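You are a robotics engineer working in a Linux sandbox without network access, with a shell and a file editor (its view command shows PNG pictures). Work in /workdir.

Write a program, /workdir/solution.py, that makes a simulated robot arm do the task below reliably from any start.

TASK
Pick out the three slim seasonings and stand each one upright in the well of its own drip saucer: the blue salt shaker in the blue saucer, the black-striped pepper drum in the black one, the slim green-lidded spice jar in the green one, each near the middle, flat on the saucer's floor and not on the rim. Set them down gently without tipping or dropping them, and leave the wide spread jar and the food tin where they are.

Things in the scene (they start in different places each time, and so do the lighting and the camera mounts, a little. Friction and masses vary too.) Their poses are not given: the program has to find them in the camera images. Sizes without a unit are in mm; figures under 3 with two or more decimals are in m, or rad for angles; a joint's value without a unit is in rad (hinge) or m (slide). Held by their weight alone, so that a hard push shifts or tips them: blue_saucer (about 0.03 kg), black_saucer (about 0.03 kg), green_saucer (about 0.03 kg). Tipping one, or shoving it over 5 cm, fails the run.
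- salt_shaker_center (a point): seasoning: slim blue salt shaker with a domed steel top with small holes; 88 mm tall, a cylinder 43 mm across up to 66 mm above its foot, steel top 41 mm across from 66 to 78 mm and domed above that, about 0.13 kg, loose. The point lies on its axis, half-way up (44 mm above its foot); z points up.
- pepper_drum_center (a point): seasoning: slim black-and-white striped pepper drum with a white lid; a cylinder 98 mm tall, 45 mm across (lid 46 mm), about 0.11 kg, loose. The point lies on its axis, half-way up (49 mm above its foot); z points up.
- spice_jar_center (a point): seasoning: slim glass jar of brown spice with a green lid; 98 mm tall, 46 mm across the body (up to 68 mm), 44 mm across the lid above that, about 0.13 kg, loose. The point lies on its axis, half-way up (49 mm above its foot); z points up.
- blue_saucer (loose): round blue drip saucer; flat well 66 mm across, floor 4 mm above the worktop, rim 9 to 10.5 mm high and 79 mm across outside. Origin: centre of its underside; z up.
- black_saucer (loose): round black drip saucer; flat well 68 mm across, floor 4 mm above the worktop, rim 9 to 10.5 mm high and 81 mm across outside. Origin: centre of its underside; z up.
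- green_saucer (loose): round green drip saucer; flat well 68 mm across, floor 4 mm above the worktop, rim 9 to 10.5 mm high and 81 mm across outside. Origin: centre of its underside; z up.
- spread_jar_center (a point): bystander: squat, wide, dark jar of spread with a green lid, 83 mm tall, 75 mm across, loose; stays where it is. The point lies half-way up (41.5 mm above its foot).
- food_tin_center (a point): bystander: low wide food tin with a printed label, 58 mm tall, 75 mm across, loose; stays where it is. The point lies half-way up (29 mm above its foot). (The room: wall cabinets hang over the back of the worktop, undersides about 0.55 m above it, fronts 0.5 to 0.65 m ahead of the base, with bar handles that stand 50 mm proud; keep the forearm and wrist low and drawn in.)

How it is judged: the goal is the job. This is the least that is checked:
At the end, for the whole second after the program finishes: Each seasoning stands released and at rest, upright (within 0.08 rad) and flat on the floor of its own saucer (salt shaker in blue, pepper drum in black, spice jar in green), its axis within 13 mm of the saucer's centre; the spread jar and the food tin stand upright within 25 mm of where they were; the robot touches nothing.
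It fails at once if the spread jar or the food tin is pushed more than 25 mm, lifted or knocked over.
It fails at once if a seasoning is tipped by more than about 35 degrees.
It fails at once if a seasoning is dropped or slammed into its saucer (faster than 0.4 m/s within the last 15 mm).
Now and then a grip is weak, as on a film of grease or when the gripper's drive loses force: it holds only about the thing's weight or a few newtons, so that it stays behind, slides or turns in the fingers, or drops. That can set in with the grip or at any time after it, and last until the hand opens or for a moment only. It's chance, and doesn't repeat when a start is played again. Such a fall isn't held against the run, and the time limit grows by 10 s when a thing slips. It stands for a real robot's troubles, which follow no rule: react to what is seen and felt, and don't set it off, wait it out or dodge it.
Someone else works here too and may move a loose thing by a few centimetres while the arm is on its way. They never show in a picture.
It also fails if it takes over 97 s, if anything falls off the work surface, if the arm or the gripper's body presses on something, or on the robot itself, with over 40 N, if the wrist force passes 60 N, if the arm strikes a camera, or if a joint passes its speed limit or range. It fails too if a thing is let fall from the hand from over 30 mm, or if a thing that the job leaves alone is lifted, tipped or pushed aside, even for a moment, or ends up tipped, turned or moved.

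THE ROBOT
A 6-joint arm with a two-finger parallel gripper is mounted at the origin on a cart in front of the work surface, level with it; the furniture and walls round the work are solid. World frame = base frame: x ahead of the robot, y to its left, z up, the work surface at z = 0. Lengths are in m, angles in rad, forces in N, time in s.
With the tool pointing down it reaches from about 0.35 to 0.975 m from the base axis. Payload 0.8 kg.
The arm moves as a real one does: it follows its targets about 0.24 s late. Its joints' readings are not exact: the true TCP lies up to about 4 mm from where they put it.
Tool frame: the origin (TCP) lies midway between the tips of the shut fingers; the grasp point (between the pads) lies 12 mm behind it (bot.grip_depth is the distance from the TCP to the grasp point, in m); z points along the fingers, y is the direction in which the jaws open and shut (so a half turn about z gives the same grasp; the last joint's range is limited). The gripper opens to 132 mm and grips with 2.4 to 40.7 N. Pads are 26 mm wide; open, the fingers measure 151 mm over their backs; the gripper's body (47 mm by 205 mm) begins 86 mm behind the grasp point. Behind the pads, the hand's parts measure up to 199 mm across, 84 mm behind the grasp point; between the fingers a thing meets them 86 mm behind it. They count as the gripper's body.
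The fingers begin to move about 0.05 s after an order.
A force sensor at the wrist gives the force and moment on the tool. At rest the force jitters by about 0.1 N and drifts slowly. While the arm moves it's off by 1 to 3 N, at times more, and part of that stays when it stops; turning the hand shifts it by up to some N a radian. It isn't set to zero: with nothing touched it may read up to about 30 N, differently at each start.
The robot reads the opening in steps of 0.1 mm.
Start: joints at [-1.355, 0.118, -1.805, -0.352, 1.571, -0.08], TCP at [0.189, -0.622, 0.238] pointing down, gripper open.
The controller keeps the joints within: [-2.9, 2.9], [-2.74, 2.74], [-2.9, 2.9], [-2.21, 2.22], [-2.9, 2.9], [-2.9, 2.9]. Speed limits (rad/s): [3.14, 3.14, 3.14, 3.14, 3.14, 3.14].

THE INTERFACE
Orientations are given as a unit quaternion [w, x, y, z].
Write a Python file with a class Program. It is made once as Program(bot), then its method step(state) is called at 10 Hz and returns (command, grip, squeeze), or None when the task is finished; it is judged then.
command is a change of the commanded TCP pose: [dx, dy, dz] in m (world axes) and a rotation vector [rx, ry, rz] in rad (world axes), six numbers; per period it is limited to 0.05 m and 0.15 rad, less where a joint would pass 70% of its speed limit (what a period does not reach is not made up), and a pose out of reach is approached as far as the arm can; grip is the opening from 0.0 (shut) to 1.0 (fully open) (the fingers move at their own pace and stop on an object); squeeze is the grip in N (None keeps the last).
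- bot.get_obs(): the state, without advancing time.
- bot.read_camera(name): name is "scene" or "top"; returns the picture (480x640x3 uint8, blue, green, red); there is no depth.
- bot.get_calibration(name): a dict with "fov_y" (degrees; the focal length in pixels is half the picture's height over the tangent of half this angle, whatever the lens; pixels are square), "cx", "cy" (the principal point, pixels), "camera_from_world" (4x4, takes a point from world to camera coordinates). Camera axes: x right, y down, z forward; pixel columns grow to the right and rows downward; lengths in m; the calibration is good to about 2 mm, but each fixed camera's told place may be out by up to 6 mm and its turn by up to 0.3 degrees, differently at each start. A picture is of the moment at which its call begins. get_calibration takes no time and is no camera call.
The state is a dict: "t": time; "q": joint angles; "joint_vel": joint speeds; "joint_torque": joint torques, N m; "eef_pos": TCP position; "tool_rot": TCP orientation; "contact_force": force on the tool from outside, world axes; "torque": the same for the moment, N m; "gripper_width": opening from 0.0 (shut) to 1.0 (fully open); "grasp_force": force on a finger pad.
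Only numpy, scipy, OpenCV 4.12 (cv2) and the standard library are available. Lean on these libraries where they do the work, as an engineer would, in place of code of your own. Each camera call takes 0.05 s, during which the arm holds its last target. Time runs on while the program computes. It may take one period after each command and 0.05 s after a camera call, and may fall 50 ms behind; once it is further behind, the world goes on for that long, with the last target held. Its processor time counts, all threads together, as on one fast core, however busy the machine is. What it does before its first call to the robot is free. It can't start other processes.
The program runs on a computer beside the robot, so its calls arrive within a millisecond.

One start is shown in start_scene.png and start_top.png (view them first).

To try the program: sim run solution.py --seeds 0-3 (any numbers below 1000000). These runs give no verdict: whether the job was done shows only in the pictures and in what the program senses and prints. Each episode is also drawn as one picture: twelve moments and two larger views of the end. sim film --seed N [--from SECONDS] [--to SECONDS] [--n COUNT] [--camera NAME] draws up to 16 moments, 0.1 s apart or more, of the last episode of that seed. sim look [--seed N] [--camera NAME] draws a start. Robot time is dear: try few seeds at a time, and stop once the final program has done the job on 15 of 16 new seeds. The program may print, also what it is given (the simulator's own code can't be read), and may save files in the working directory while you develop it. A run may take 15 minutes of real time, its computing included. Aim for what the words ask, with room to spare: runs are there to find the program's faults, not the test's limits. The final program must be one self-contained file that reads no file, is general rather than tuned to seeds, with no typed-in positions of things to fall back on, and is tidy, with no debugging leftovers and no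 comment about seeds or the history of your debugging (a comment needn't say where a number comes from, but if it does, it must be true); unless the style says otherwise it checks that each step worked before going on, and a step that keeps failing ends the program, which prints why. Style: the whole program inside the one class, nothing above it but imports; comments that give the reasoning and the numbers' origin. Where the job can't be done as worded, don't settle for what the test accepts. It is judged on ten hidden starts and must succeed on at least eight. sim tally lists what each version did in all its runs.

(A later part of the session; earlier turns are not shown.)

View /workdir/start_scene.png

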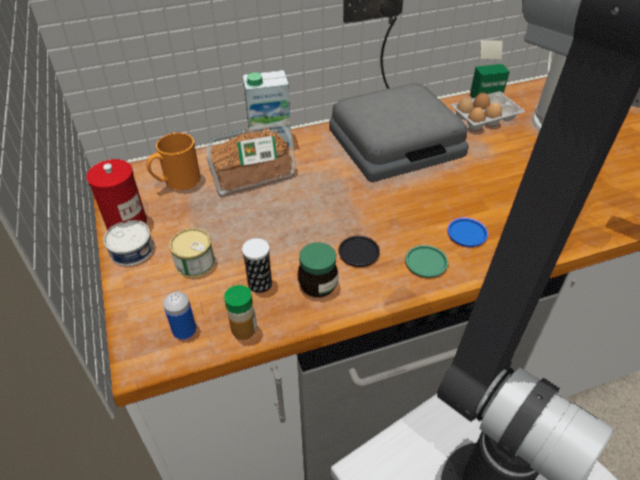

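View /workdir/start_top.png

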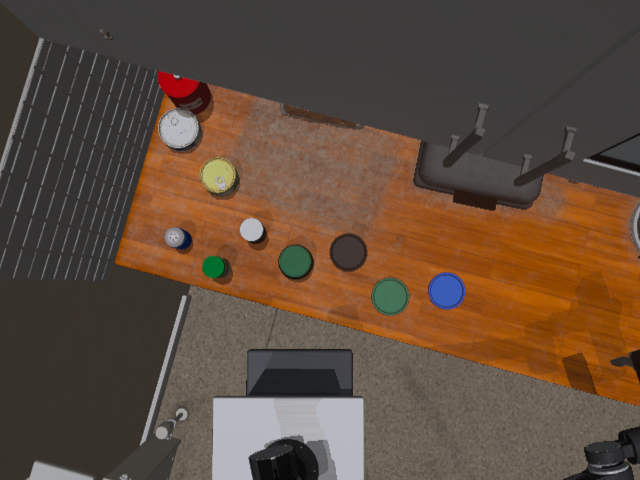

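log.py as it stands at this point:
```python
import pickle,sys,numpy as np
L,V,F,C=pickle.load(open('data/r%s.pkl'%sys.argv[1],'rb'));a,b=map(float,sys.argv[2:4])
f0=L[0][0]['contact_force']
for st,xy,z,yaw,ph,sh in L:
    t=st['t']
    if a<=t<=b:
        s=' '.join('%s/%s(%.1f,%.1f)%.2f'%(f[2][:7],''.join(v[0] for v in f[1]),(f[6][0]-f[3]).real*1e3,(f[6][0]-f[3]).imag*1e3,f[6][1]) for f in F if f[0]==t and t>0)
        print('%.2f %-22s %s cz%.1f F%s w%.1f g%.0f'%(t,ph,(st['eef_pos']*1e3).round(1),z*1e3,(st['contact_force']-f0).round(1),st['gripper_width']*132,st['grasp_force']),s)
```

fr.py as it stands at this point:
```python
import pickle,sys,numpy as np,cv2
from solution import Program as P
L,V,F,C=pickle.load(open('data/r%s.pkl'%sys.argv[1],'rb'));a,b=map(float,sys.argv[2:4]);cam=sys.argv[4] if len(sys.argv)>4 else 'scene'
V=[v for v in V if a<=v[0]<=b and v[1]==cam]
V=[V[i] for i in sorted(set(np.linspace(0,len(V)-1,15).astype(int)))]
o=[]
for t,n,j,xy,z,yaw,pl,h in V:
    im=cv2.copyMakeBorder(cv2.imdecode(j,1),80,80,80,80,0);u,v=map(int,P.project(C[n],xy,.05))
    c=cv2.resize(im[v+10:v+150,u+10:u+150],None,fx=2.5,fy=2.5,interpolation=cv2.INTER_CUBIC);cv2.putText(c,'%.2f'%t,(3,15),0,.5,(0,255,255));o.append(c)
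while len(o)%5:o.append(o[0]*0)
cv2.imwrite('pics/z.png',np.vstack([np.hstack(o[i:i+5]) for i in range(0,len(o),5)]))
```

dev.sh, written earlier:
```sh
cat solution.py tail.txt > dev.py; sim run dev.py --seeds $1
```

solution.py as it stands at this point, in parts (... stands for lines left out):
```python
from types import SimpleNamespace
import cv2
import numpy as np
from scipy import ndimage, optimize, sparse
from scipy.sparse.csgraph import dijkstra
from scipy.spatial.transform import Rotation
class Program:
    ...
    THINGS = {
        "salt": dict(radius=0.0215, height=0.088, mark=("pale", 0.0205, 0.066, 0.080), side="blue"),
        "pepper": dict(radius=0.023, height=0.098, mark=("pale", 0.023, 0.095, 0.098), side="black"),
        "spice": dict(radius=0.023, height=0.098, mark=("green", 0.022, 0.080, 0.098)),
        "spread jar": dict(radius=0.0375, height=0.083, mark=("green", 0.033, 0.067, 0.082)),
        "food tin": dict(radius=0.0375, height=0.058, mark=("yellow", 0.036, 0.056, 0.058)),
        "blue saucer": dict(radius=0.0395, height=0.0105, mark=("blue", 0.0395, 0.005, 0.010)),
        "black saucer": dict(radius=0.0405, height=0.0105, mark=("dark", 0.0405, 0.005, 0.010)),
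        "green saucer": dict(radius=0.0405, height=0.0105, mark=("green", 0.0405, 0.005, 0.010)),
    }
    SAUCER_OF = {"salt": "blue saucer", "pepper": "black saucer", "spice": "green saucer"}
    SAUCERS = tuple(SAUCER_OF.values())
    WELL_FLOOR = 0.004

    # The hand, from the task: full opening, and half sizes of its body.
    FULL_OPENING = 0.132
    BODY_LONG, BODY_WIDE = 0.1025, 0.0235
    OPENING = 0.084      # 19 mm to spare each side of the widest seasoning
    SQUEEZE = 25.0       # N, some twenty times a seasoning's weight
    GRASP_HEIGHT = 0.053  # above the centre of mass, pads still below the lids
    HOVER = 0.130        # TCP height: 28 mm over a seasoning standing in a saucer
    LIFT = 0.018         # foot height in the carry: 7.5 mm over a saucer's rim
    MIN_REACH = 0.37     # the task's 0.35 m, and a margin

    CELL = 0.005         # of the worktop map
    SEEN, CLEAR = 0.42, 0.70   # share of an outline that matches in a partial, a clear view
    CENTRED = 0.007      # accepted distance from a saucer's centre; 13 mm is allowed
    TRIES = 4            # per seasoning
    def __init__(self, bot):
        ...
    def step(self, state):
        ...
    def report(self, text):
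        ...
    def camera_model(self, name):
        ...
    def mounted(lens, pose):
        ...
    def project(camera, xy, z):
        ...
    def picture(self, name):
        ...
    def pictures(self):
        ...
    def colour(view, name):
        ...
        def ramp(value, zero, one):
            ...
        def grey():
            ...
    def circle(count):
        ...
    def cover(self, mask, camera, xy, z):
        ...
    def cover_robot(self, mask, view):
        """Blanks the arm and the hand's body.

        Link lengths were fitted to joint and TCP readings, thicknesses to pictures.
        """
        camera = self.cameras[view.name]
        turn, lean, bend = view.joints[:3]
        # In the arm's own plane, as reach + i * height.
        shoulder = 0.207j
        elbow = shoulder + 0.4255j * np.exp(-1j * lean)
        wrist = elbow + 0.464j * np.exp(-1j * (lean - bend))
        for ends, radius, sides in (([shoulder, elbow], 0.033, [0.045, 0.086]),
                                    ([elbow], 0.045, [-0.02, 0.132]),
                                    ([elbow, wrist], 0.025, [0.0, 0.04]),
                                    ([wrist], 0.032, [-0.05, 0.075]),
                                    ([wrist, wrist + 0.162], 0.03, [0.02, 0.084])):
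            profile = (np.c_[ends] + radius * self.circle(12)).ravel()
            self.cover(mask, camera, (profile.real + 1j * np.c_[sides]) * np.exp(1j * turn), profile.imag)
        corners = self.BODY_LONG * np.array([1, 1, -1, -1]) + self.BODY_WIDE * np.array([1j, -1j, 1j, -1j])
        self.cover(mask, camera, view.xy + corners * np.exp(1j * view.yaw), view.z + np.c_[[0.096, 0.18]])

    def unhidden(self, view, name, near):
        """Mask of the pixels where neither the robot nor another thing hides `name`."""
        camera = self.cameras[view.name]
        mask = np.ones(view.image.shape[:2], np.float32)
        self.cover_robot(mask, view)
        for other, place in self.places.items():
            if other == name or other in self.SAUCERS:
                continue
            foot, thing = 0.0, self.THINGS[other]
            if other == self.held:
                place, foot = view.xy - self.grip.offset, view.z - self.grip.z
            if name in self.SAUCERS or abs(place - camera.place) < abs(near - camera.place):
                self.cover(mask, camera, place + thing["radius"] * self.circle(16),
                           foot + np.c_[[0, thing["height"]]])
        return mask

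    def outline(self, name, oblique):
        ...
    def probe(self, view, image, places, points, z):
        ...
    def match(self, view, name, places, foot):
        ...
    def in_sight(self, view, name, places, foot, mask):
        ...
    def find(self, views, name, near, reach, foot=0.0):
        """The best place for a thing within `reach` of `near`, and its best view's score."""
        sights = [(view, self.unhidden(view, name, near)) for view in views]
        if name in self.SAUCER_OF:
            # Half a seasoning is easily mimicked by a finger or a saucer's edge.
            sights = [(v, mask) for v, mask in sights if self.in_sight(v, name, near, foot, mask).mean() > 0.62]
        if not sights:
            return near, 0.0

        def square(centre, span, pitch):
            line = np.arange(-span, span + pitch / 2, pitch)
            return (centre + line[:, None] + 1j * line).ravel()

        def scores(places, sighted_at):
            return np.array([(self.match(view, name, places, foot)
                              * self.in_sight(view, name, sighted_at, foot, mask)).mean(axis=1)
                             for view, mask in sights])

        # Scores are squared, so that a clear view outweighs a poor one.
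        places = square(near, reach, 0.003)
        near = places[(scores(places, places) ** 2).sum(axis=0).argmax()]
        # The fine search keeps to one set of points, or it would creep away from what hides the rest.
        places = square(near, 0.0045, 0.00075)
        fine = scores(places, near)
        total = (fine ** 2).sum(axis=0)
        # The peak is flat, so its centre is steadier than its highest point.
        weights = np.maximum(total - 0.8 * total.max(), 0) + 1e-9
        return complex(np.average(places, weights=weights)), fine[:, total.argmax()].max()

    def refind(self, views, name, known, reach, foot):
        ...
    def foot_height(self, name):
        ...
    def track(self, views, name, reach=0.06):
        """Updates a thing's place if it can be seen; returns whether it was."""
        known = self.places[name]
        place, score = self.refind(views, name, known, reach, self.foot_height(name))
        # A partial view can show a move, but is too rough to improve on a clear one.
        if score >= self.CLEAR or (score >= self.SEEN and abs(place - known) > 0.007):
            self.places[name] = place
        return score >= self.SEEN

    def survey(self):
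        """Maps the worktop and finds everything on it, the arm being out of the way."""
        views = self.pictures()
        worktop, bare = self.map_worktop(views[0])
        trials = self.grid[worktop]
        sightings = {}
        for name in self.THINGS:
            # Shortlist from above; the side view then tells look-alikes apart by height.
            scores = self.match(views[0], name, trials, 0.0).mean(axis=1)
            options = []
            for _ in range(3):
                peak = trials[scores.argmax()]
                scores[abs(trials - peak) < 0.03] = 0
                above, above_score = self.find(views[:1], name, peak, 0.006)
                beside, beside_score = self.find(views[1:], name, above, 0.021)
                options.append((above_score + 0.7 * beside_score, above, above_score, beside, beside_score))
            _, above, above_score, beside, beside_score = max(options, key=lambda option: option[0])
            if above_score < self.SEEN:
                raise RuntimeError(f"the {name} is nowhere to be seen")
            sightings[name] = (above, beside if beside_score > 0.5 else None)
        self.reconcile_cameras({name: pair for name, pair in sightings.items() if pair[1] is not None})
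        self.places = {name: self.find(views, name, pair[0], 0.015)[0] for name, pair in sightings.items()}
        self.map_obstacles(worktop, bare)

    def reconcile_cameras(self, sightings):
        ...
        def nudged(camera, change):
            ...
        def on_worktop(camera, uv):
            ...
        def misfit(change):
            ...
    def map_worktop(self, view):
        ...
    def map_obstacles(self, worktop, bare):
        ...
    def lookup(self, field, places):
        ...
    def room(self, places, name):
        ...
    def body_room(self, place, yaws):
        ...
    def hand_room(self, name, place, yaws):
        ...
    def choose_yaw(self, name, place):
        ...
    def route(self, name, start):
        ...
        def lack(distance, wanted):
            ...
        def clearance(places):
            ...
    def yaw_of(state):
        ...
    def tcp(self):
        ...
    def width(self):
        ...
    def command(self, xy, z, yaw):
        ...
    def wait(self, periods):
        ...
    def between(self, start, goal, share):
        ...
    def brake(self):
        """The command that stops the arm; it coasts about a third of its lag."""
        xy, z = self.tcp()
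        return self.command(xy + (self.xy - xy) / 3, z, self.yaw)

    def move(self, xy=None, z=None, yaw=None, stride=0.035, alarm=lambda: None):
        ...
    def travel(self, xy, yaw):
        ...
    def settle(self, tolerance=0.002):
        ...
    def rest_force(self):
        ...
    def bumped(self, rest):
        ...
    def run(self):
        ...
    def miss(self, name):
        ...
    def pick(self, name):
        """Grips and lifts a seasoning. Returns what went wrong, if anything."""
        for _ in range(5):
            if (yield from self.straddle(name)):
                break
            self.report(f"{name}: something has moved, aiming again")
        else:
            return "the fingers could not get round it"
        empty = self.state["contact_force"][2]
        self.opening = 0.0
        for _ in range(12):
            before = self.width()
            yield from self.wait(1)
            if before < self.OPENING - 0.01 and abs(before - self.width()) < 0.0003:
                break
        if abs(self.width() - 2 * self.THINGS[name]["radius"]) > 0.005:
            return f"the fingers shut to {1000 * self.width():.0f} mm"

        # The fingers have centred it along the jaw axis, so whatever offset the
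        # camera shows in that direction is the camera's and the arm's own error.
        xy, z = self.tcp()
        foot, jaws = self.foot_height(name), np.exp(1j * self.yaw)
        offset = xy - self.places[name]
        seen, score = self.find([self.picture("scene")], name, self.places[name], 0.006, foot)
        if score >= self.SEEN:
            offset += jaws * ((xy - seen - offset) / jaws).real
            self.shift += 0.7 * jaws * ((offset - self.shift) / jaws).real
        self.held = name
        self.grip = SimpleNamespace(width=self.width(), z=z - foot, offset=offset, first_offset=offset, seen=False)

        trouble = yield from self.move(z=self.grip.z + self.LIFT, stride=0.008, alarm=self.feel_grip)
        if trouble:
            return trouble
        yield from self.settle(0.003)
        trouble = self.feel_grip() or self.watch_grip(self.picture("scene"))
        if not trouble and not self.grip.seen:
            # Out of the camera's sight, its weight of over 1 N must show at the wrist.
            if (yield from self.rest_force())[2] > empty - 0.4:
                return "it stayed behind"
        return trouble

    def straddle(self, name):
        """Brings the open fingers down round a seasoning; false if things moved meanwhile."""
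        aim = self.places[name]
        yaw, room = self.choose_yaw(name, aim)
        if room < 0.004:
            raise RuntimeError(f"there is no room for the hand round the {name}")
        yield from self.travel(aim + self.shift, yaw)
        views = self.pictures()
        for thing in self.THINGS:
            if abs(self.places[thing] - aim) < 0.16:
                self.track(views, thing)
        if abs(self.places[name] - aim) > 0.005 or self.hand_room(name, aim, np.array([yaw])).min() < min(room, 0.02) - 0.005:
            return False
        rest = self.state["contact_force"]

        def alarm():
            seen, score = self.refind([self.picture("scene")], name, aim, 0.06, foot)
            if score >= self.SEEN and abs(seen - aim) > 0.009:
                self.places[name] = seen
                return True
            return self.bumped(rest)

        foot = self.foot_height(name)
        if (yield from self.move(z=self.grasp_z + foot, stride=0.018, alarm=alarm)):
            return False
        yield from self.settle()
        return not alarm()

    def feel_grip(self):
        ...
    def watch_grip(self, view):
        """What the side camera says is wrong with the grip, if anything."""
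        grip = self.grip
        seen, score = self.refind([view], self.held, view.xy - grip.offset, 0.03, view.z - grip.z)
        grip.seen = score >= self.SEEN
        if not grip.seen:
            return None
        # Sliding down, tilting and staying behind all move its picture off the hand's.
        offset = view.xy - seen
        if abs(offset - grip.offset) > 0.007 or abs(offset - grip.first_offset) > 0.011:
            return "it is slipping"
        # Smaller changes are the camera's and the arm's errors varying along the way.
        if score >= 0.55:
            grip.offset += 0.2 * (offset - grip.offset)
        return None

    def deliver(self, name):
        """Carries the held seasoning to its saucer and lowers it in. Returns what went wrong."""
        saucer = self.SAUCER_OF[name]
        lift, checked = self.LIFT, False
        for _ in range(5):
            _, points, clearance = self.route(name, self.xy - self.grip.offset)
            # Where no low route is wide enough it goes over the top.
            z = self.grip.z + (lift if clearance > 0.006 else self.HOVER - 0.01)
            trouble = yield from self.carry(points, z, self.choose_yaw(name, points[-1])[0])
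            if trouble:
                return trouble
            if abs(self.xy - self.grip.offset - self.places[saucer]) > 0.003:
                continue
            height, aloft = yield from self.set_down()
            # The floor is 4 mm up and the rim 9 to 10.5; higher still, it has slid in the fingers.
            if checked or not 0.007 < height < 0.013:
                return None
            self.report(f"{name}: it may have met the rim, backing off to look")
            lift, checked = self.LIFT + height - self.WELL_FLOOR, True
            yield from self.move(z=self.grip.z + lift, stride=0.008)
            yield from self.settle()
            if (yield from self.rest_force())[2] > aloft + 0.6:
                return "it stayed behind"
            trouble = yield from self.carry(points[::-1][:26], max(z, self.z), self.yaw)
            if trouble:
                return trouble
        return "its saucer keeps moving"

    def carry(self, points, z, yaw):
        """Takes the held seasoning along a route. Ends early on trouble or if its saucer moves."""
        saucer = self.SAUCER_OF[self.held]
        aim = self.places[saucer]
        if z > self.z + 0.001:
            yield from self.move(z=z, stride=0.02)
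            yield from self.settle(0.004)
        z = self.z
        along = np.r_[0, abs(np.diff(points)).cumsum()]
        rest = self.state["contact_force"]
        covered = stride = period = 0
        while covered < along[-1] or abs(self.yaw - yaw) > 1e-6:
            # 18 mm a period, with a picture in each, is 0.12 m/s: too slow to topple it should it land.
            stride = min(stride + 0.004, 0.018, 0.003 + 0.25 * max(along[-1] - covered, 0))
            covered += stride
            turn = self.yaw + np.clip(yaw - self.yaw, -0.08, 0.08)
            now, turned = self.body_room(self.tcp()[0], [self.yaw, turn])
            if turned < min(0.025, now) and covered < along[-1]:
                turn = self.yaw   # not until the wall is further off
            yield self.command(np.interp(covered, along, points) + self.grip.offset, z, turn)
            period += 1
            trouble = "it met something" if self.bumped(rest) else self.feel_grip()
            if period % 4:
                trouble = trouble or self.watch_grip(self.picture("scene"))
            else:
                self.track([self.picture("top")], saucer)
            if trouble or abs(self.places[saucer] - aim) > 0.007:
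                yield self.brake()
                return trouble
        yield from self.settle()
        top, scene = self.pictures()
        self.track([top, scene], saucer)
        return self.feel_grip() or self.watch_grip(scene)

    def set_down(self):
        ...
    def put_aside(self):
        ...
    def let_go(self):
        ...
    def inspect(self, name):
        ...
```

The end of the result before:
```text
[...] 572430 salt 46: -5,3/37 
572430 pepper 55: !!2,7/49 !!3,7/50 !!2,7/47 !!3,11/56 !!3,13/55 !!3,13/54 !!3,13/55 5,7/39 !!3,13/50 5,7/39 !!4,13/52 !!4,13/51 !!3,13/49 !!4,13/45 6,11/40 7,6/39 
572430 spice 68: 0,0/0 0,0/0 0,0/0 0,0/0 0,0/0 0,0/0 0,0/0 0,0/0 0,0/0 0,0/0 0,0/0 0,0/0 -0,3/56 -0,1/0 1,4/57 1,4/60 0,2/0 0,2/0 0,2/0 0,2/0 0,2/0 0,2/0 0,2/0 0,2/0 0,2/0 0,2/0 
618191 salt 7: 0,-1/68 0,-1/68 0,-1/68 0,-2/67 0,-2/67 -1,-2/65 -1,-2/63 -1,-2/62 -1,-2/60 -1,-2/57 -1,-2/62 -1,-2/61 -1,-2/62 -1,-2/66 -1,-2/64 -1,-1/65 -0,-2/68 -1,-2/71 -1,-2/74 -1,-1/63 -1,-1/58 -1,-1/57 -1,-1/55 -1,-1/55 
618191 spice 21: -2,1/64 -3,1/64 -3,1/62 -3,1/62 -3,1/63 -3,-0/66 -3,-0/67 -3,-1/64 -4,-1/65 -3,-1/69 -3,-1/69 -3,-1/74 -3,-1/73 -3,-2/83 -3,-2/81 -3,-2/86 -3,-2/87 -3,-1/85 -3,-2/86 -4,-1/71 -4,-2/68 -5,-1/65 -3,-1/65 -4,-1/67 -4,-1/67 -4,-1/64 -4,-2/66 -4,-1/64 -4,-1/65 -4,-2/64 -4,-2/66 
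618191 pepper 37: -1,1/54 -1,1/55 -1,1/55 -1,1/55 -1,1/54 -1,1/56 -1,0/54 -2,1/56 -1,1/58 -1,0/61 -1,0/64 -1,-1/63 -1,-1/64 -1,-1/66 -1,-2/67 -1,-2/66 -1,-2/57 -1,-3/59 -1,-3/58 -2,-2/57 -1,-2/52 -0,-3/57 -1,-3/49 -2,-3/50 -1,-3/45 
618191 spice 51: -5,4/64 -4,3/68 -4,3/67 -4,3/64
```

```bash
cd /workdir; python3 - <<'E'
s=open('solution.py').read()
def rep(a,b):
    global s
    assert s.count(a)==1,a
    s=s.replace(a,b)
rep("self.cover(mask, camera, view.xy + corners * np.exp(1j * view.yaw), view.z + np.c_[[0.096, 0.18]])",
"self.cover(mask, camera, view.xy - self.shift + corners * np.exp(1j * view.yaw),\n                   view.z + np.c_[[0.096, 0.18]])")
rep(".mean() > 0.62]",".mean() > 0.58]")
rep("self.places[name], 0.006, foot)","self.places[name], 0.009, foot)")
rep("GRASP_HEIGHT = 0.053  # above the centre of mass, pads still below the lids","GRASP_HEIGHT = 0.057  # above the centre of mass, pads still on the bodies")
rep("abs(offset - grip.offset) > 0.007","abs(offset - grip.offset) > 0.008")
open('solution.py','w').write(s)
E
rm data/r*.pkl; bash dev.sh 6-11
```

```text
seed 6: ran (59.34 s, 2.69 s of it while the program computed)
  peaks (forces smoothed over 0.04 s; joint_speed as a share of its limit): {'wrist_N': 3.23, 'joint_speed': 0.3}
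  printed:
     18.4 s  salt stands 1.6 mm from the centre of its saucer
     24.7 s  spice: the grip has gone weak
     30.1 s  spice stands 389.5 mm from the centre of its saucer
     43.4 s  spice stands 2.5 mm from the centre of its saucer
     57.9 s  pepper stands 1.2 mm from the centre of its saucer
     57.9 s  all three stand in their saucers
    key 618191 shift (-0.6+0.5j)
seed 7: ran (51.42 s, 0.67 s of it while the program computed)
  peaks (forces smoothed over 0.04 s; joint_speed as a share of its limit): {'wrist_N': 3.93, 'joint_speed': 0.25}
  printed:
     16.0 s  salt stands 2.3 mm from the centre of its saucer
     29.0 s  pepper stands 2.1 mm from the centre of its saucer
     32.9 s  spice: the grip has gone weak
     36.2 s  spice stands 457.2 mm from the centre of its saucer
     49.9 s  spice stands 1.9 mm from the centre of its saucer
     49.9 s  all three stand in their saucers
    key 572430 shift (0.1-0.1j)
seed 8: ran (44.33 s, 1.07 s of it while the program computed)
  peaks (forces smoothed over 0.04 s; joint_speed as a share of its limit): {'wrist_N': 3.87, 'joint_speed': 0.24}; upsets: ['salt_shaker was moved 16 mm at 4.7 s']
  printed:
     14.3 s  pepper stands 1.6 mm from the centre of its saucer
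     26.7 s  salt stands 3.1 mm from the centre of its saucer
     42.9 s  spice stands 2.4 mm from the centre of its saucer
     42.9 s  all three stand in their saucers
    key 372992 shift (0.5+1.9j)
seed 9: ran (46.33 s, 1.23 s of it while the program computed)
  peaks (forces smoothed over 0.04 s; joint_speed as a share of its limit): {'wrist_N': 3.92, 'joint_speed': 0.24}; upsets: ['salt_shaker was moved 22 mm at 5.7 s']
  printed:
     16.9 s  pepper stands 1.3 mm from the centre of its saucer
     30.0 s  spice stands 3.1 mm from the centre of its saucer
     44.9 s  salt stands 4.2 mm from the centre of its saucer
     44.9 s  all three stand in their saucers
    key 288963 shift (-0.5-1.7j)
seed 10: ran (44.48 s, 0.92 s of it while the program computed)
  peaks (forces smoothed over 0.04 s; joint_speed as a share of its limit): {'wrist_N': 3.55, 'joint_speed': 0.27}
  printed:
     16.2 s  pepper stands 3.1 mm from the centre of its saucer
     28.8 s  salt stands 3.1 mm from the centre of its saucer
     43.0 s  spice stands 2.1 mm from the centre of its saucer
     43.0 s  all three stand in their saucers
    key 470718 shift (-0.3-1.8j)
seed 11: ran (41.88 s, 0.78 s of it while the program computed)
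  peaks (forces smoothed over 0.04 s; joint_speed as a share of its limit): {'wrist_N': 3.9, 'joint_speed': 0.26}
  printed:
     13.5 s  spice stands 4.0 mm from the centre of its saucer
     26.5 s  salt stands 1.8 mm from the centre of its saucer
     40.5 s  pepper stands 5.3 mm from the centre of its saucer
     40.5 s  all three stand in their saucers
    key 433106 shift (2.4+3.5j)
seed 6 drawn, picture: /workdir/pics/film_29_6.png
seed 7 drawn, picture: /workdir/pics/film_29_7.png
seed 8 drawn, picture: /workdir/pics/film_29_8.png
seed 9 drawn, picture: /workdir/pics/film_29_9.png
seed 10 drawn, picture: /workdir/pics/film_29_10.png
seed 11 drawn, picture: /workdir/pics/film_29_11.png
6 run
```

```bash
cd /workdir; python3 log.py 618191 21.5 25.2|cut -c1-170; python3 log.py 572430 31.5 34|cut -c1-170;  python3 log.py 433106 30 42 | grep '/[st]*('|cut -c1-200; python3 fr.py 618191 21 33
```

View /workdir/pics/film_29_6.png

```text
21.57 pick/wait              [425.9 137.7  46.4] cz45.5 F[-0.5  0.3 -0.2] w79.5 g0 
21.68 pick/wait              [425.8 137.6  46.2] cz45.5 F[-0.4  0.4 -0.2] w61.8 g0 
21.77 pick/wait              [425.8 137.7  46.1] cz45.5 F[-0.   0.5 -0.5] w45.5 g25 
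21.88 pick/move              [425.8 137.7  46.1] cz48.4 F[-0.6  0.5  0.2] w45.5 g25 spice/s(-0.8,-0.2)0.70
22.02 pick/move              [425.8 137.7  46.1] cz54.8 F[-0.8  0.4  0.3] w45.5 g25 
22.12 pick/move              [425.8 137.7  46.1] cz61.2 F[-0.3  0.3  0.1] w45.5 g25 
22.23 pick/move              [423.2 137.   46.3] cz64.1 F[-0.4  0.3 -1.6] w45.5 g25 
22.32 pick/settle/wait       [421.4 136.5  49.5] cz64.1 F[-1.4  0.5 -1.8] w45.5 g25 
22.43 pick/settle/wait       [420.9 136.5  54.2] cz64.1 F[-0.5  0.3 -1.8] w45.5 g25 
22.52 pick/settle/wait       [421.5 136.8  57.9] cz64.1 F[-0.9  0.8 -1.6] w45.5 g25 
22.62 pick/settle/wait       [423.6 137.3  61.5] cz64.1 F[-0.5  0.6 -1.7] w45.5 g25 
22.73 deliver/carry          [424.3 137.4  62.8] cz64.1 F[-0.6  0.7 -1.8] w45.5 g25 spice/s(-0.5,0.3)0.69 spice/s(-0.5,0.3)0.69
22.88 deliver/carry          [425.  137.5  63.8] cz64.1 F[-0.6  0.7 -1.6] w45.5 g25 spice/s(-0.5,0.3)0.71
23.02 deliver/carry          [427.5 138.   66. ] cz64.1 F[-0.9  0.2 -1.5] w45.5 g25 spice/s(-0.5,0.5)0.71
23.18 deliver/carry          [432.  138.8  67.1] cz64.1 F[-1.   0.2 -1.8] w45.5 g25 spice/s(-0.5,0.1)0.69 spice/s(-0.5,0.1)0.69
23.32 deliver/carry          [439.6 132.4  67.1] cz64.1 F[-0.2  0.9 -1.4] w45.5 g25 green s/t(0.0,0.2)0.94
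23.48 deliver/carry          [449.4 124.9  67. ] cz64.1 F[-0.4  0.9 -1. ] w45.5 g25 spice/s(0.7,0.6)0.70 spice/s(0.7,0.6)0.70
23.62 deliver/carry          [461.6 112.8  67.1] cz64.1 F[-0.  -0.1 -1.5] w45.5 g25 spice/s(-0.4,1.2)0.74
23.77 deliver/carry          [474.3  99.3  67.1] cz64.1 F[-1.   0.5 -0.9] w45.5 g25 spice/s(0.7,1.2)0.71
23.93 deliver/carry          [487.1  87.1  67.2] cz64.1 F[-0.4  0.7 -1. ] w45.5 g25 green s/t(-0.0,0.0)0.93
24.07 deliver/carry          [499.9  74.6  66.4] cz64.1 F[ 0.   0.8 -1.5] w45.5 g25 spice/s(1.0,1.4)0.72
24.23 deliver/carry          [512.8  60.5  65.5] cz64.1 F[-0.8  0.1 -1.6] w45.5 g25 spice/s(0.9,1.1)0.72
24.38 deliver/carry          [525.   45.1  65.3] cz64.1 F[ 0.1  0.7 -1.2] w45.5 g25 spice/s(0.6,1.1)0.78
24.52 deliver/carry          [534.1  29.9  65. ] cz65.0 F[-0.2  0.4 -1.3] w45.7 g9 green s/t(0.0,0.0)0.94
24.68 put_aside/set_down/settle/wait [538.7  12.2  64.6] cz65.0 F[-0.1  0.9 -2.1] w45.5 g25 
24.77 put_aside/set_down/settle/wait [538.9  -0.9  64.9] cz65.0 F[-0.6 -3.5 -1.4] w45.5 g25 
24.88 put_aside/set_down/settle/wait [538.9  15.9  64.3] cz65.0 F[ 0.2  2.4 -2. ] w45.5 g25 
24.98 put_aside/set_down/settle/wait [538.7  22.1  64.6] cz65.0 F[ 0.1  1.  -1.2] w45.5 g25 
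25.07 put_aside/set_down/settle/wait [538.   18.6  64.5] cz65.0 F[-0.4  0.  -1.6] w45.5 g25 
25.18 put_aside/set_down/settle/wait [539.   19.   65.5] cz65.0 F[ 0.2  1.5 -1.5] w45.5 g25 
31.59 pick/straddle/move     [479.5 239.3  83.2] cz49.1 F[-0.4  0.2 -0.9] w84.0 g0 spice/s(-0.2,0.6)0.94
31.74 pick/straddle/move     [479.2 239.4  68.7] cz45.5 F[-0.8  0.4 -0.5] w84.0 g0 spice/s(-0.2,0.6)0.94
31.89 pick/straddle/settle/wait [479.  239.3  57. ] cz45.5 F[-0.5  0.5 -1. ] w84.0 g0 spice/s(-1.1,0.5)0.90
32.04 pick/straddle/settle/wait [479.  239.4  50. ] cz45.5 F[-0.5  0.4 -0.3] w84.0 g0 
32.14 pick/straddle/settle/wait [478.9 239.4  47.8] cz45.5 F[-0.5  0.4 -0.6] w84.0 g0 
32.24 pick/wait              [479.1 239.5  47. ] cz45.5 F[-0.4  0.4 -0.5] w84.0 g0 spice/s(-0.8,0.5)0.69 spice/s(-0.8,0.5)0.69
32.39 pick/wait              [479.  239.5  46.4] cz45.5 F[-0.3  0.4 -0.4] w79.5 g0 
32.49 pick/wait              [479.  239.4  46.2] cz45.5 F[-0.4  0.6 -0.3] w61.8 g0 
32.59 pick/wait              [479.1 239.2  46.1] cz45.5 F[-0.4  0.4 -0.5] w45.5 g25 
32.69 pick/move              [479.1 239.2  46.1] cz48.4 F[-0.7  0.3 -0.2] w45.5 g25 spice/s(-0.3,-0.8)0.60
32.84 pick/move              [479.  239.2  46.1] cz46.1 F[-0.3  0.3 -0.3] w45.8 g5 
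32.94 put_aside/set_down/settle/wait [479.  239.3  46.1] cz46.1 F[-0.4  0.3 -0.1] w45.8 g5 
33.04 put_aside/set_down/rest_force/wait [479.  239.2  46.1] cz46.1 F[-0.2  0.4 -0.1] w45.8 g5 
33.14 put_aside/set_down/rest_force/wait [479.  239.2  46.1] cz46.1 F[-0.2  0.3  0.1] w45.8 g5 
33.24 put_aside/set_down     [478.9 239.2  46.1] cz45.1 F[-0.3  0.3  0. ] w45.8 g5 
33.34 put_aside/set_down     [478.9 239.2  46. ] cz44.1 F[-0.2  0.4  0.1] w45.8 g5 
33.44 put_aside/set_down     [478.9 239.2  46. ] cz43.1 F[-0.1  0.4 -0. ] w45.8 g5 
33.54 put_aside/set_down     [478.9 239.2  46. ] cz42.1 F[-0.3  0.2  0.3] w45.8 g5 
33.64 put_aside/set_down     [479.  239.3  45.3] cz45.3 F[-0.7  0.2 -0.1] w45.8 g5 
33.74 let_go/wait            [479.3 239.4  44.5] cz45.3 F[-0.4  0.3 -0. ] w45.8 g5 
33.84 let_go/wait            [479.1 239.5  44.2] cz45.3 F[-0.5  0.5 -0.2] w50.3 g0 
33.94 let_go/wait            [479.1 239.5  44.2] cz45.3 F[-0.4  0.5 -0.4] w68.1 g0 
30.68 deliver/carry          [490.3  81.5  62.8] cz64.1 F[-0.1  0.3 -1.4] w44.4 g25 pepper/s(-0.8,0.3)0.78
30.82 deliver/carry          [491.   81.5  63.7] cz64.1 F[-0.2  0.3 -1.5] w44.4 g25 pepper/s(-0.6,0.2)0.81
30.98 deliver/carry          [492.8  81.6  65.3] cz64.1 F[-0.2  0.2 -1.6] w44.4 g25 pepper/s(-0.7,0.0)0.81
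31.12 deliver/carry          [496.8  76.8  67.8] cz64.1 F[ 0.3  0.9 -1.5] w44.4 g25 pepper/s(-0.8,-0.1)0.79
31.27 deliver/carry          [500.3  69.   68.3] cz64.1 F[-0.   0.7 -1.4] w44.4 g25 black s/t(-0.4,-0.1)0.95
31.43 deliver/carry          [502.9  55.7  68.4] cz64.1 F[ 0.  -0.1 -1.9] w44.4 g25 pepper/s(-0.7,0.4)0.74
31.57 deliver/carry          [504.4  39.9  68.4] cz64.1 F[-0.1  0.7 -1.7] w44.4 g25 pepper/s(-0.5,0.1)0.67 pepper/s(-0.5,0.1)0.67
31.73 deliver/carry          [505.5  21.9  68.4] cz64.1 F[-0.1  0.7 -1. ] w44.4 g25 pepper/s(-0.9,-0.3)0.66 pepper/s(-0.9,-0.3)0.66
31.88 deliver/carry          [505.7   2.6  67.3] cz64.1 F[-0.4  0.6 -1.7] w44.4 g25 black s/t(0.0,0.0)0.95
32.02 deliver/carry          [504.8 -16.2  64.3] cz64.1 F[-0.1  0.8 -1.6] w44.4 g25 pepper/s(-1.3,-0.7)0.66 pepper/s(-1.3,-0.7)0.66
32.17 deliver/carry          [510.3 -33.6  64.3] cz64.1 F[-0.4  0.2 -0.8] w44.4 g25 pepper/s(-1.9,-0.4)0.66 pepper/s(-1.9,-0.4)0.66
32.33 deliver/carry          [519.2 -49.4  64.5] cz64.1 F[-0.1 -0.1 -1.8] w44.4 g25 pepper/s(-1.6,-0.2)0.69 pepper/s(-1.6,-0.2)0.69
32.48 deliver/carry          [529.8 -63.2  64.7] cz64.1 F[-0.7  0.6 -1.6] w44.4 g25 black s/t(0.0,-0.1)0.95
32.62 deliver/carry          [538.7 -76.6  64.7] cz64.1 F[ 0.1  0.4 -1.6] w44.4 g25 pepper/s(-1.3,0.2)0.68 pepper/s(-1.3,0.2)0.68
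32.77 deliver/carry          [543.3 -92.7  64.6] cz64.1 F[-0.3  0.3 -1.9] w44.4 g25 pepper/s(-0.7,0.3)0.66 pepper/s(-0.7,0.3)0.66
32.92 deliver/carry          [ 544.6 -112.3   64.5] cz64.1 F[ 0.3  0.6 -2. ] w44.4 g25 pepper/s(-0.7,0.8)0.63 pepper/s(-0.7,0.8)0.63
33.08 deliver/carry          [ 544.1 -132.    64.6] cz64.1 F[-0.5 -0.4 -1.7] w44.4 g25 black s/t(0.2,0.1)0.95
33.23 deliver/carry          [ 541.8 -149.    64.6] cz64.1 F[ 0.2  0.4 -1.5] w44.4 g25 pepper/s(-0.4,0.7)0.61 pepper/s(-0.4,0.7)0.61
33.38 deliver/carry          [ 536.8 -165.7   64.5] cz64.1 F[-0.3  1.  -1.3] w44.4 g25 pepper/s(-0.4,1.2)0.56 pepper/s(-0.4,1.2)0.56
33.52 deliver/carry          [ 530.1 -182.3   65.3] cz64.1 F[ 0.4  0.  -1.2] w44.4 g25 pepper/s(-0.4,1.7)0.51 pepper/s(-0.4,1.7)0.51
33.67 deliver/carry          [ 516.2 -196.1   64.2] cz64.1 F[ 0.2  0.4 -2. ] w44.4 g25 black s/t(0.0,0.1)0.95
33.83 deliver/carry          [ 502.5 -208.3   64.7] cz64.1 F[-0.   0.1 -1.6] w44.4 g25 pepper/s(0.8,0.9)0.61 pepper/s(0.8,0.9)0.61
33.98 deliver/carry          [ 488.3 -218.8   64.7] cz64.1 F[-0.1  0.6 -1.8] w44.4 g25 pepper/s(0.9,-0.4)0.66 pepper/s(0.9,-0.4)0.66
34.12 deliver/carry          [ 474.7 -229.7   64.8] cz64.1 F[ 0.3 -0.2 -2.2] w44.4 g25 pepper/s(0.9,-0.2)0.70 pepper/s(0.9,-0.2)0.70
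34.27 deliver/carry          [ 461.2 -241.7   64.8] cz64.1 F[-0.2 -0.4 -1.8] w44.4 g25 black s/t(1.6,-0.1)0.55 black s/t(1.6,-0.1)0.55
34.42 deliver/carry          [ 448.1 -254.3   64.8] cz64.1 F[-0.8  0.9 -1.5] w44.4 g25 pepper/s(0.4,0.3)0.58 pepper/s(0.4,0.3)0.58
34.58 deliver/carry          [ 435.1 -267.1   64.7] cz64.1 F[-0.4  0.3 -1.4] w44.4 g25 pepper/s(0.2,0.4)0.52 pepper/s(0.2,0.4)0.52
34.73 deliver/carry          [ 422.3 -279.9   64.7] cz64.1 F[-0.2  0.8 -2.1] w44.4 g25 pepper/s(-0.1,1.4)0.50 pepper/s(-0.1,1.4)0.50
34.88 deliver/carry          [ 409.9 -292.8   64.6] cz64.1 F[ 0.2  0.  -1.6] w44.4 g25 black s/t(-2.8,2.1)0.03 black s/t(-38.3,-57.5)0.35
35.02 deliver/carry          [ 398.5 -305.7   64.6] cz64.1 F[ 0.   0.2 -1.8] w44.4 g25 pepper/s(-0.2,0.3)0.57 pepper/s(-0.2,0.3)0.57
35.17 deliver/carry          [ 390.2 -316.3   64.7] cz64.1 F[-0.5  0.4 -2.1] w44.4 g25 pepper/s(-3.3,3.4)0.59 pepper/s(-4.0,4.0)0.62
35.33 deliver/carry          [ 387.1 -320.2   64.6] cz64.1 F[-0.   0.3 -1.7] w44.4 g25 pepper/s(-2.1,3.4)0.56 pepper/s(-3.8,6.4)0.59
35.48 deliver/carry          [ 382.8 -325.2   63.7] cz64.1 F[-0.5  0.3 -1.7] w44.4 g25 black s/t(1.3,-1.0)0.21 black s/t(1.3,-1.0)0.21
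35.62 deliver/carry/settle/wait [ 380.9 -332.    63.7] cz64.1 F[-0.4  0.3 -1.5] w44.4 g25 pepper/s(0.0,0.0)0.00 pepper/s(0.0,0.0)0.00
35.77 deliver/set_down/settle/wait [ 381.9 -335.2   64.5] cz64.1 F[-0.1  0.1 -1.5] w44.4 g25 black s/ts(-1.4,-1.4)0.41 black s/ts(-1.4,-1.4)0.41 pepper/s(0.0,0.0)0.00 pepper/s(0.0,0.0)0.00
40.48                        [ 483.  -157.3  131.1] cz130.0 F[ 0.   0.4 -0.6] w84.0 g0 pepper/ts(1.6,-2.6)0.98 salt/ts(-0.0,0.0)0.97 pepper/ts(0.0,-0.0)0.98 spice/ts(-0.7,1.2)0.96 spread /ts(-0.0,0.0)
```

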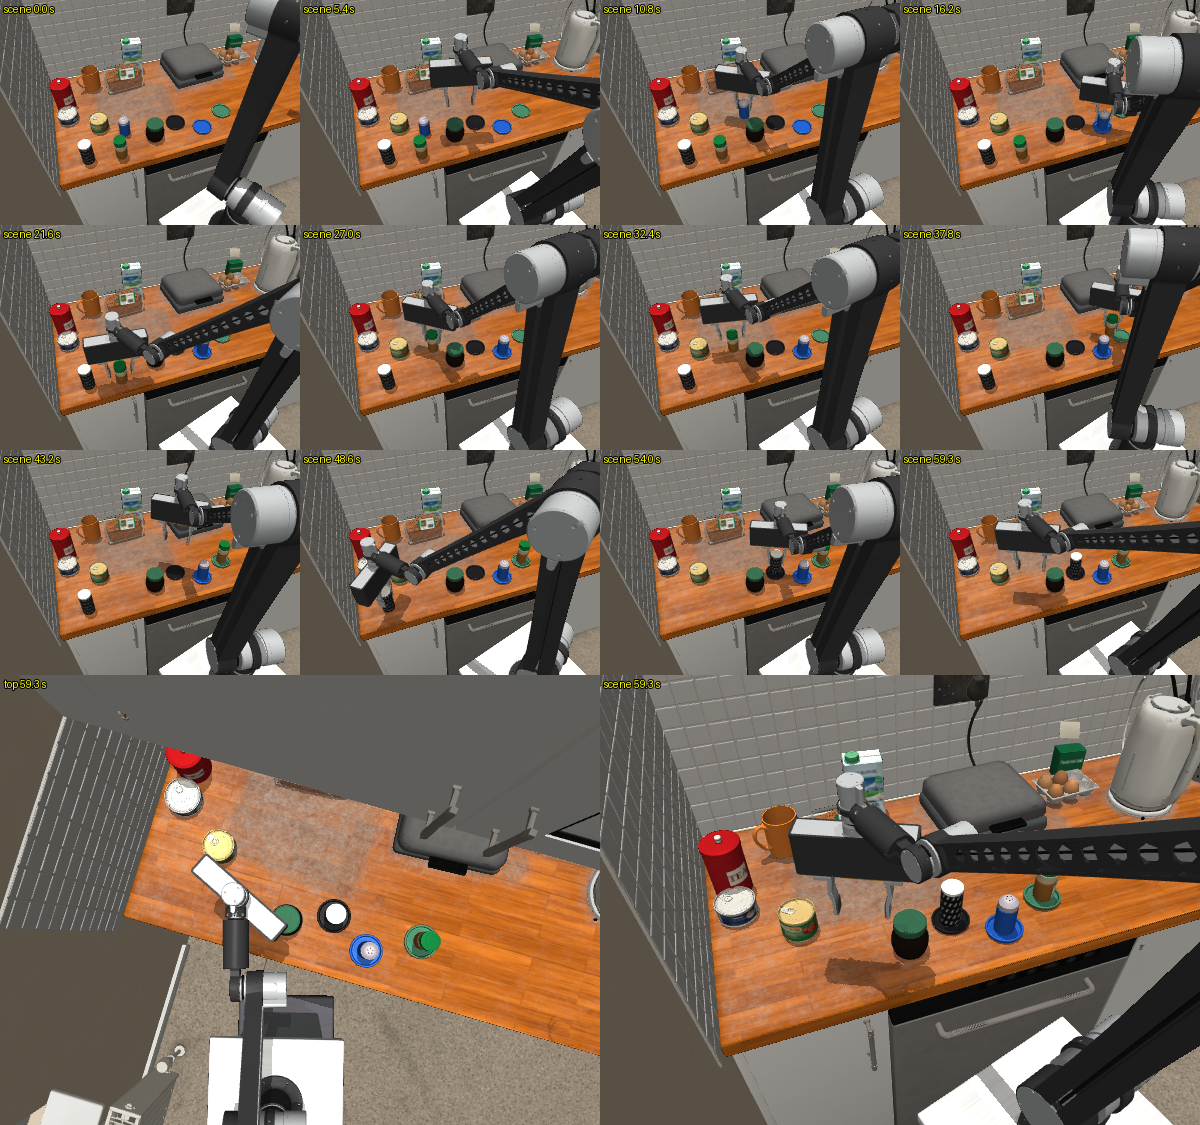

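```bash
cd /workdir; python3 - <<'E'
s=open('solution.py').read()
def rep(a,b):
    global s
    assert s.count(a)==1,a
    s=s.replace(a,b)
rep('''        """The command that stops the arm; it coasts about a third of its lag."""
        xy, z = self.tcp()
        return self.command(xy + (self.xy - xy) / 3, z, self.yaw)
''','''        """The command that takes the target back to where the lagging arm now is."""
        return self.command(*self.tcp(), self.yaw)
''')
rep('''            trouble = "it met something" if self.bumped(rest) else self.feel_grip()
            if period % 4:
                trouble = trouble or self.watch_grip(self.picture("scene"))
            else:
                self.track([self.picture("top")], saucer)
            if trouble or abs(self.places[saucer] - aim) > 0.007:
                yield self.brake()
                return trouble
''','''            if self.bumped(rest):
                yield self.brake()
                return "it met something"
            trouble = self.feel_grip()
            if period % 4:
                trouble = trouble or self.watch_grip(self.picture("scene"))
            else:
                self.track_near([self.picture("top")], self.tcp()[0], saucer)
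            # Left alone, the target brings the arm to a smoother stop than pulling it back would.
            if trouble or any(abs(self.places[name] - place) > 0.01 for name, place in planned_for.items()):
                return trouble
''')
rep('''        aim = self.places[saucer]
        if z > self.z''','''        planned_for = dict(self.places)
        if z > self.z''')
rep("Ends early on trouble or if its saucer moves.","Ends early on trouble or if something is moved.")
rep('''        views = self.pictures()
        for thing in self.THINGS:
            if abs(self.places[thing] - aim) < 0.16:
                self.track(views, thing)
''','''        self.track_near(self.pictures(), aim)
''')
rep('''    def survey(self):''','''    def track_near(self, views, place, also=None):
        """Tracks the things that stand within the hand's sweep of a place."""
        for name in self.THINGS:
            if name != self.held and (name == also or abs(self.places[name] - place) < 0.2):
                self.track(views, name)

    def survey(self):''')
rep("(score >= self.SEEN and abs(place - known) > 0.007)","(score >= 0.5 and abs(place - known) > 0.007)")
rep('''            if name in self.SAUCERS or abs(place - camera.place) < abs(near - camera.place):
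''','''            # From above nothing stands behind another thing, so all look-alikes can be blanked.
            if name in self.SAUCERS or view.name == "top" or abs(place - camera.place) < abs(near - camera.place):
''')
rep('''        if score >= 0.55:
''','''        # Its saucer, being of its own colour, would bias them.
        if score >= 0.55 and abs(seen - self.places[self.SAUCER_OF[self.held]]) > 0.07:
''')
rep('''        lift, checked = self.LIFT, False
        for _ in range(5):''','''        lift, checked = self.LIFT, False
        for _ in range(6):''')
rep('"its saucer keeps moving"','"things keep moving"')
open('solution.py','w').write(s)
E
cat > inj.txt <<'E'

_B2=Program
class Program(_B2):
    # fault injection: 1st thing: saucer believed 28 mm off and unseen until backing off;
    # 2nd: false alarm over the rim; 3rd: silent slide (squeeze at minimum, finger sense off) then forced high carry
    n=0;blind=None;fired=False;weak=False;order=()
    def deliver(s,name):
        if name not in s.order:
            s.order+=(name,);s.n+=1;s.fired=False
            if s.n==1: s.blind=s.SAUCER_OF[name];s.places[s.blind]+=.02+.02j
        return (yield from super().deliver(name))
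    def report(s,t):
        if 'rim' in t: s.blind=None
        super().report(t)
    def track(s,v,name,reach=.06):
        return False if name==s.blind else super().track(v,name,reach)
    def route(s,name,start):
        c,p,cl=super().route(name,start);return c,p,(0 if s.n==3 and s.fired and not s.weak else cl)
    def feel_grip(s):
        d=abs(s.tcp()[0]-s.places[s.SAUCER_OF[s.held]])
        if s.n==2 and not s.fired and d<.065: s.fired=True;return 'INJECTED'
        if s.n==3 and not s.fired and s.held==s.order[-1] and d<.25: s.fired=s.weak=True;s.report('INJECT weak')
        return None if s.weak else super().feel_grip()
    def step(s,st):
        r=super().step(st)
        if s.held is None: s.weak=False
        if r and s.weak: return r[0],(s.grip.width+.0006)/.132,2.4
        return r
E
rm data/r*.pkl; cat solution.py tail.txt inj.txt > inj.py; sim run inj.py --seeds 0-1
```

```text
seed 0: ran (53.23 s, 0.53 s of it while the program computed)
  peaks (forces smoothed over 0.04 s; joint_speed as a share of its limit): {'wrist_N': 3.76, 'joint_speed': 0.24}
  printed:
     11.9 s  spice: it may have met the rim, backing off to look
     21.1 s  spice stands 3.2 mm from the centre of its saucer
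     30.1 s  pepper: INJECTED
     36.8 s  pepper stands 4.8 mm from the centre of its saucer
     44.8 s  INJECT weak
     51.8 s  salt stands 0.9 mm from the centre of its saucer
     51.8 s  all three stand in their saucers
    key 289780 shift (0.7+2.4j)
seed 1: ran (72.66 s, 0.71 s of it while the program computed)
  peaks (forces smoothed over 0.04 s; joint_speed as a share of its limit): {'wrist_N': 3.23, 'joint_speed': 0.27}
  printed:
     13.2 s  spice: it may have met the rim, backing off to look
     23.3 s  spice stands 3.8 mm from the centre of its saucer
     30.2 s  pepper: INJECTED
     36.8 s  pepper stands 7.2 mm from the centre of its saucer
     46.0 s  pepper stands 3.5 mm from the centre of its saucer
     52.4 s  INJECT weak
     53.0 s  salt: it is slipping
     57.1 s  salt stands 150.0 mm from the centre of its saucer
     71.2 s  salt stands 2.0 mm from the centre of its saucer
     71.2 s  all three stand in their saucers
    key 363172 shift (-1.1-1.8j)
seed 0 drawn, picture: /workdir/pics/film_31_0.png
seed 1 drawn, picture: /workdir/pics/film_31_1.png
2 run
```

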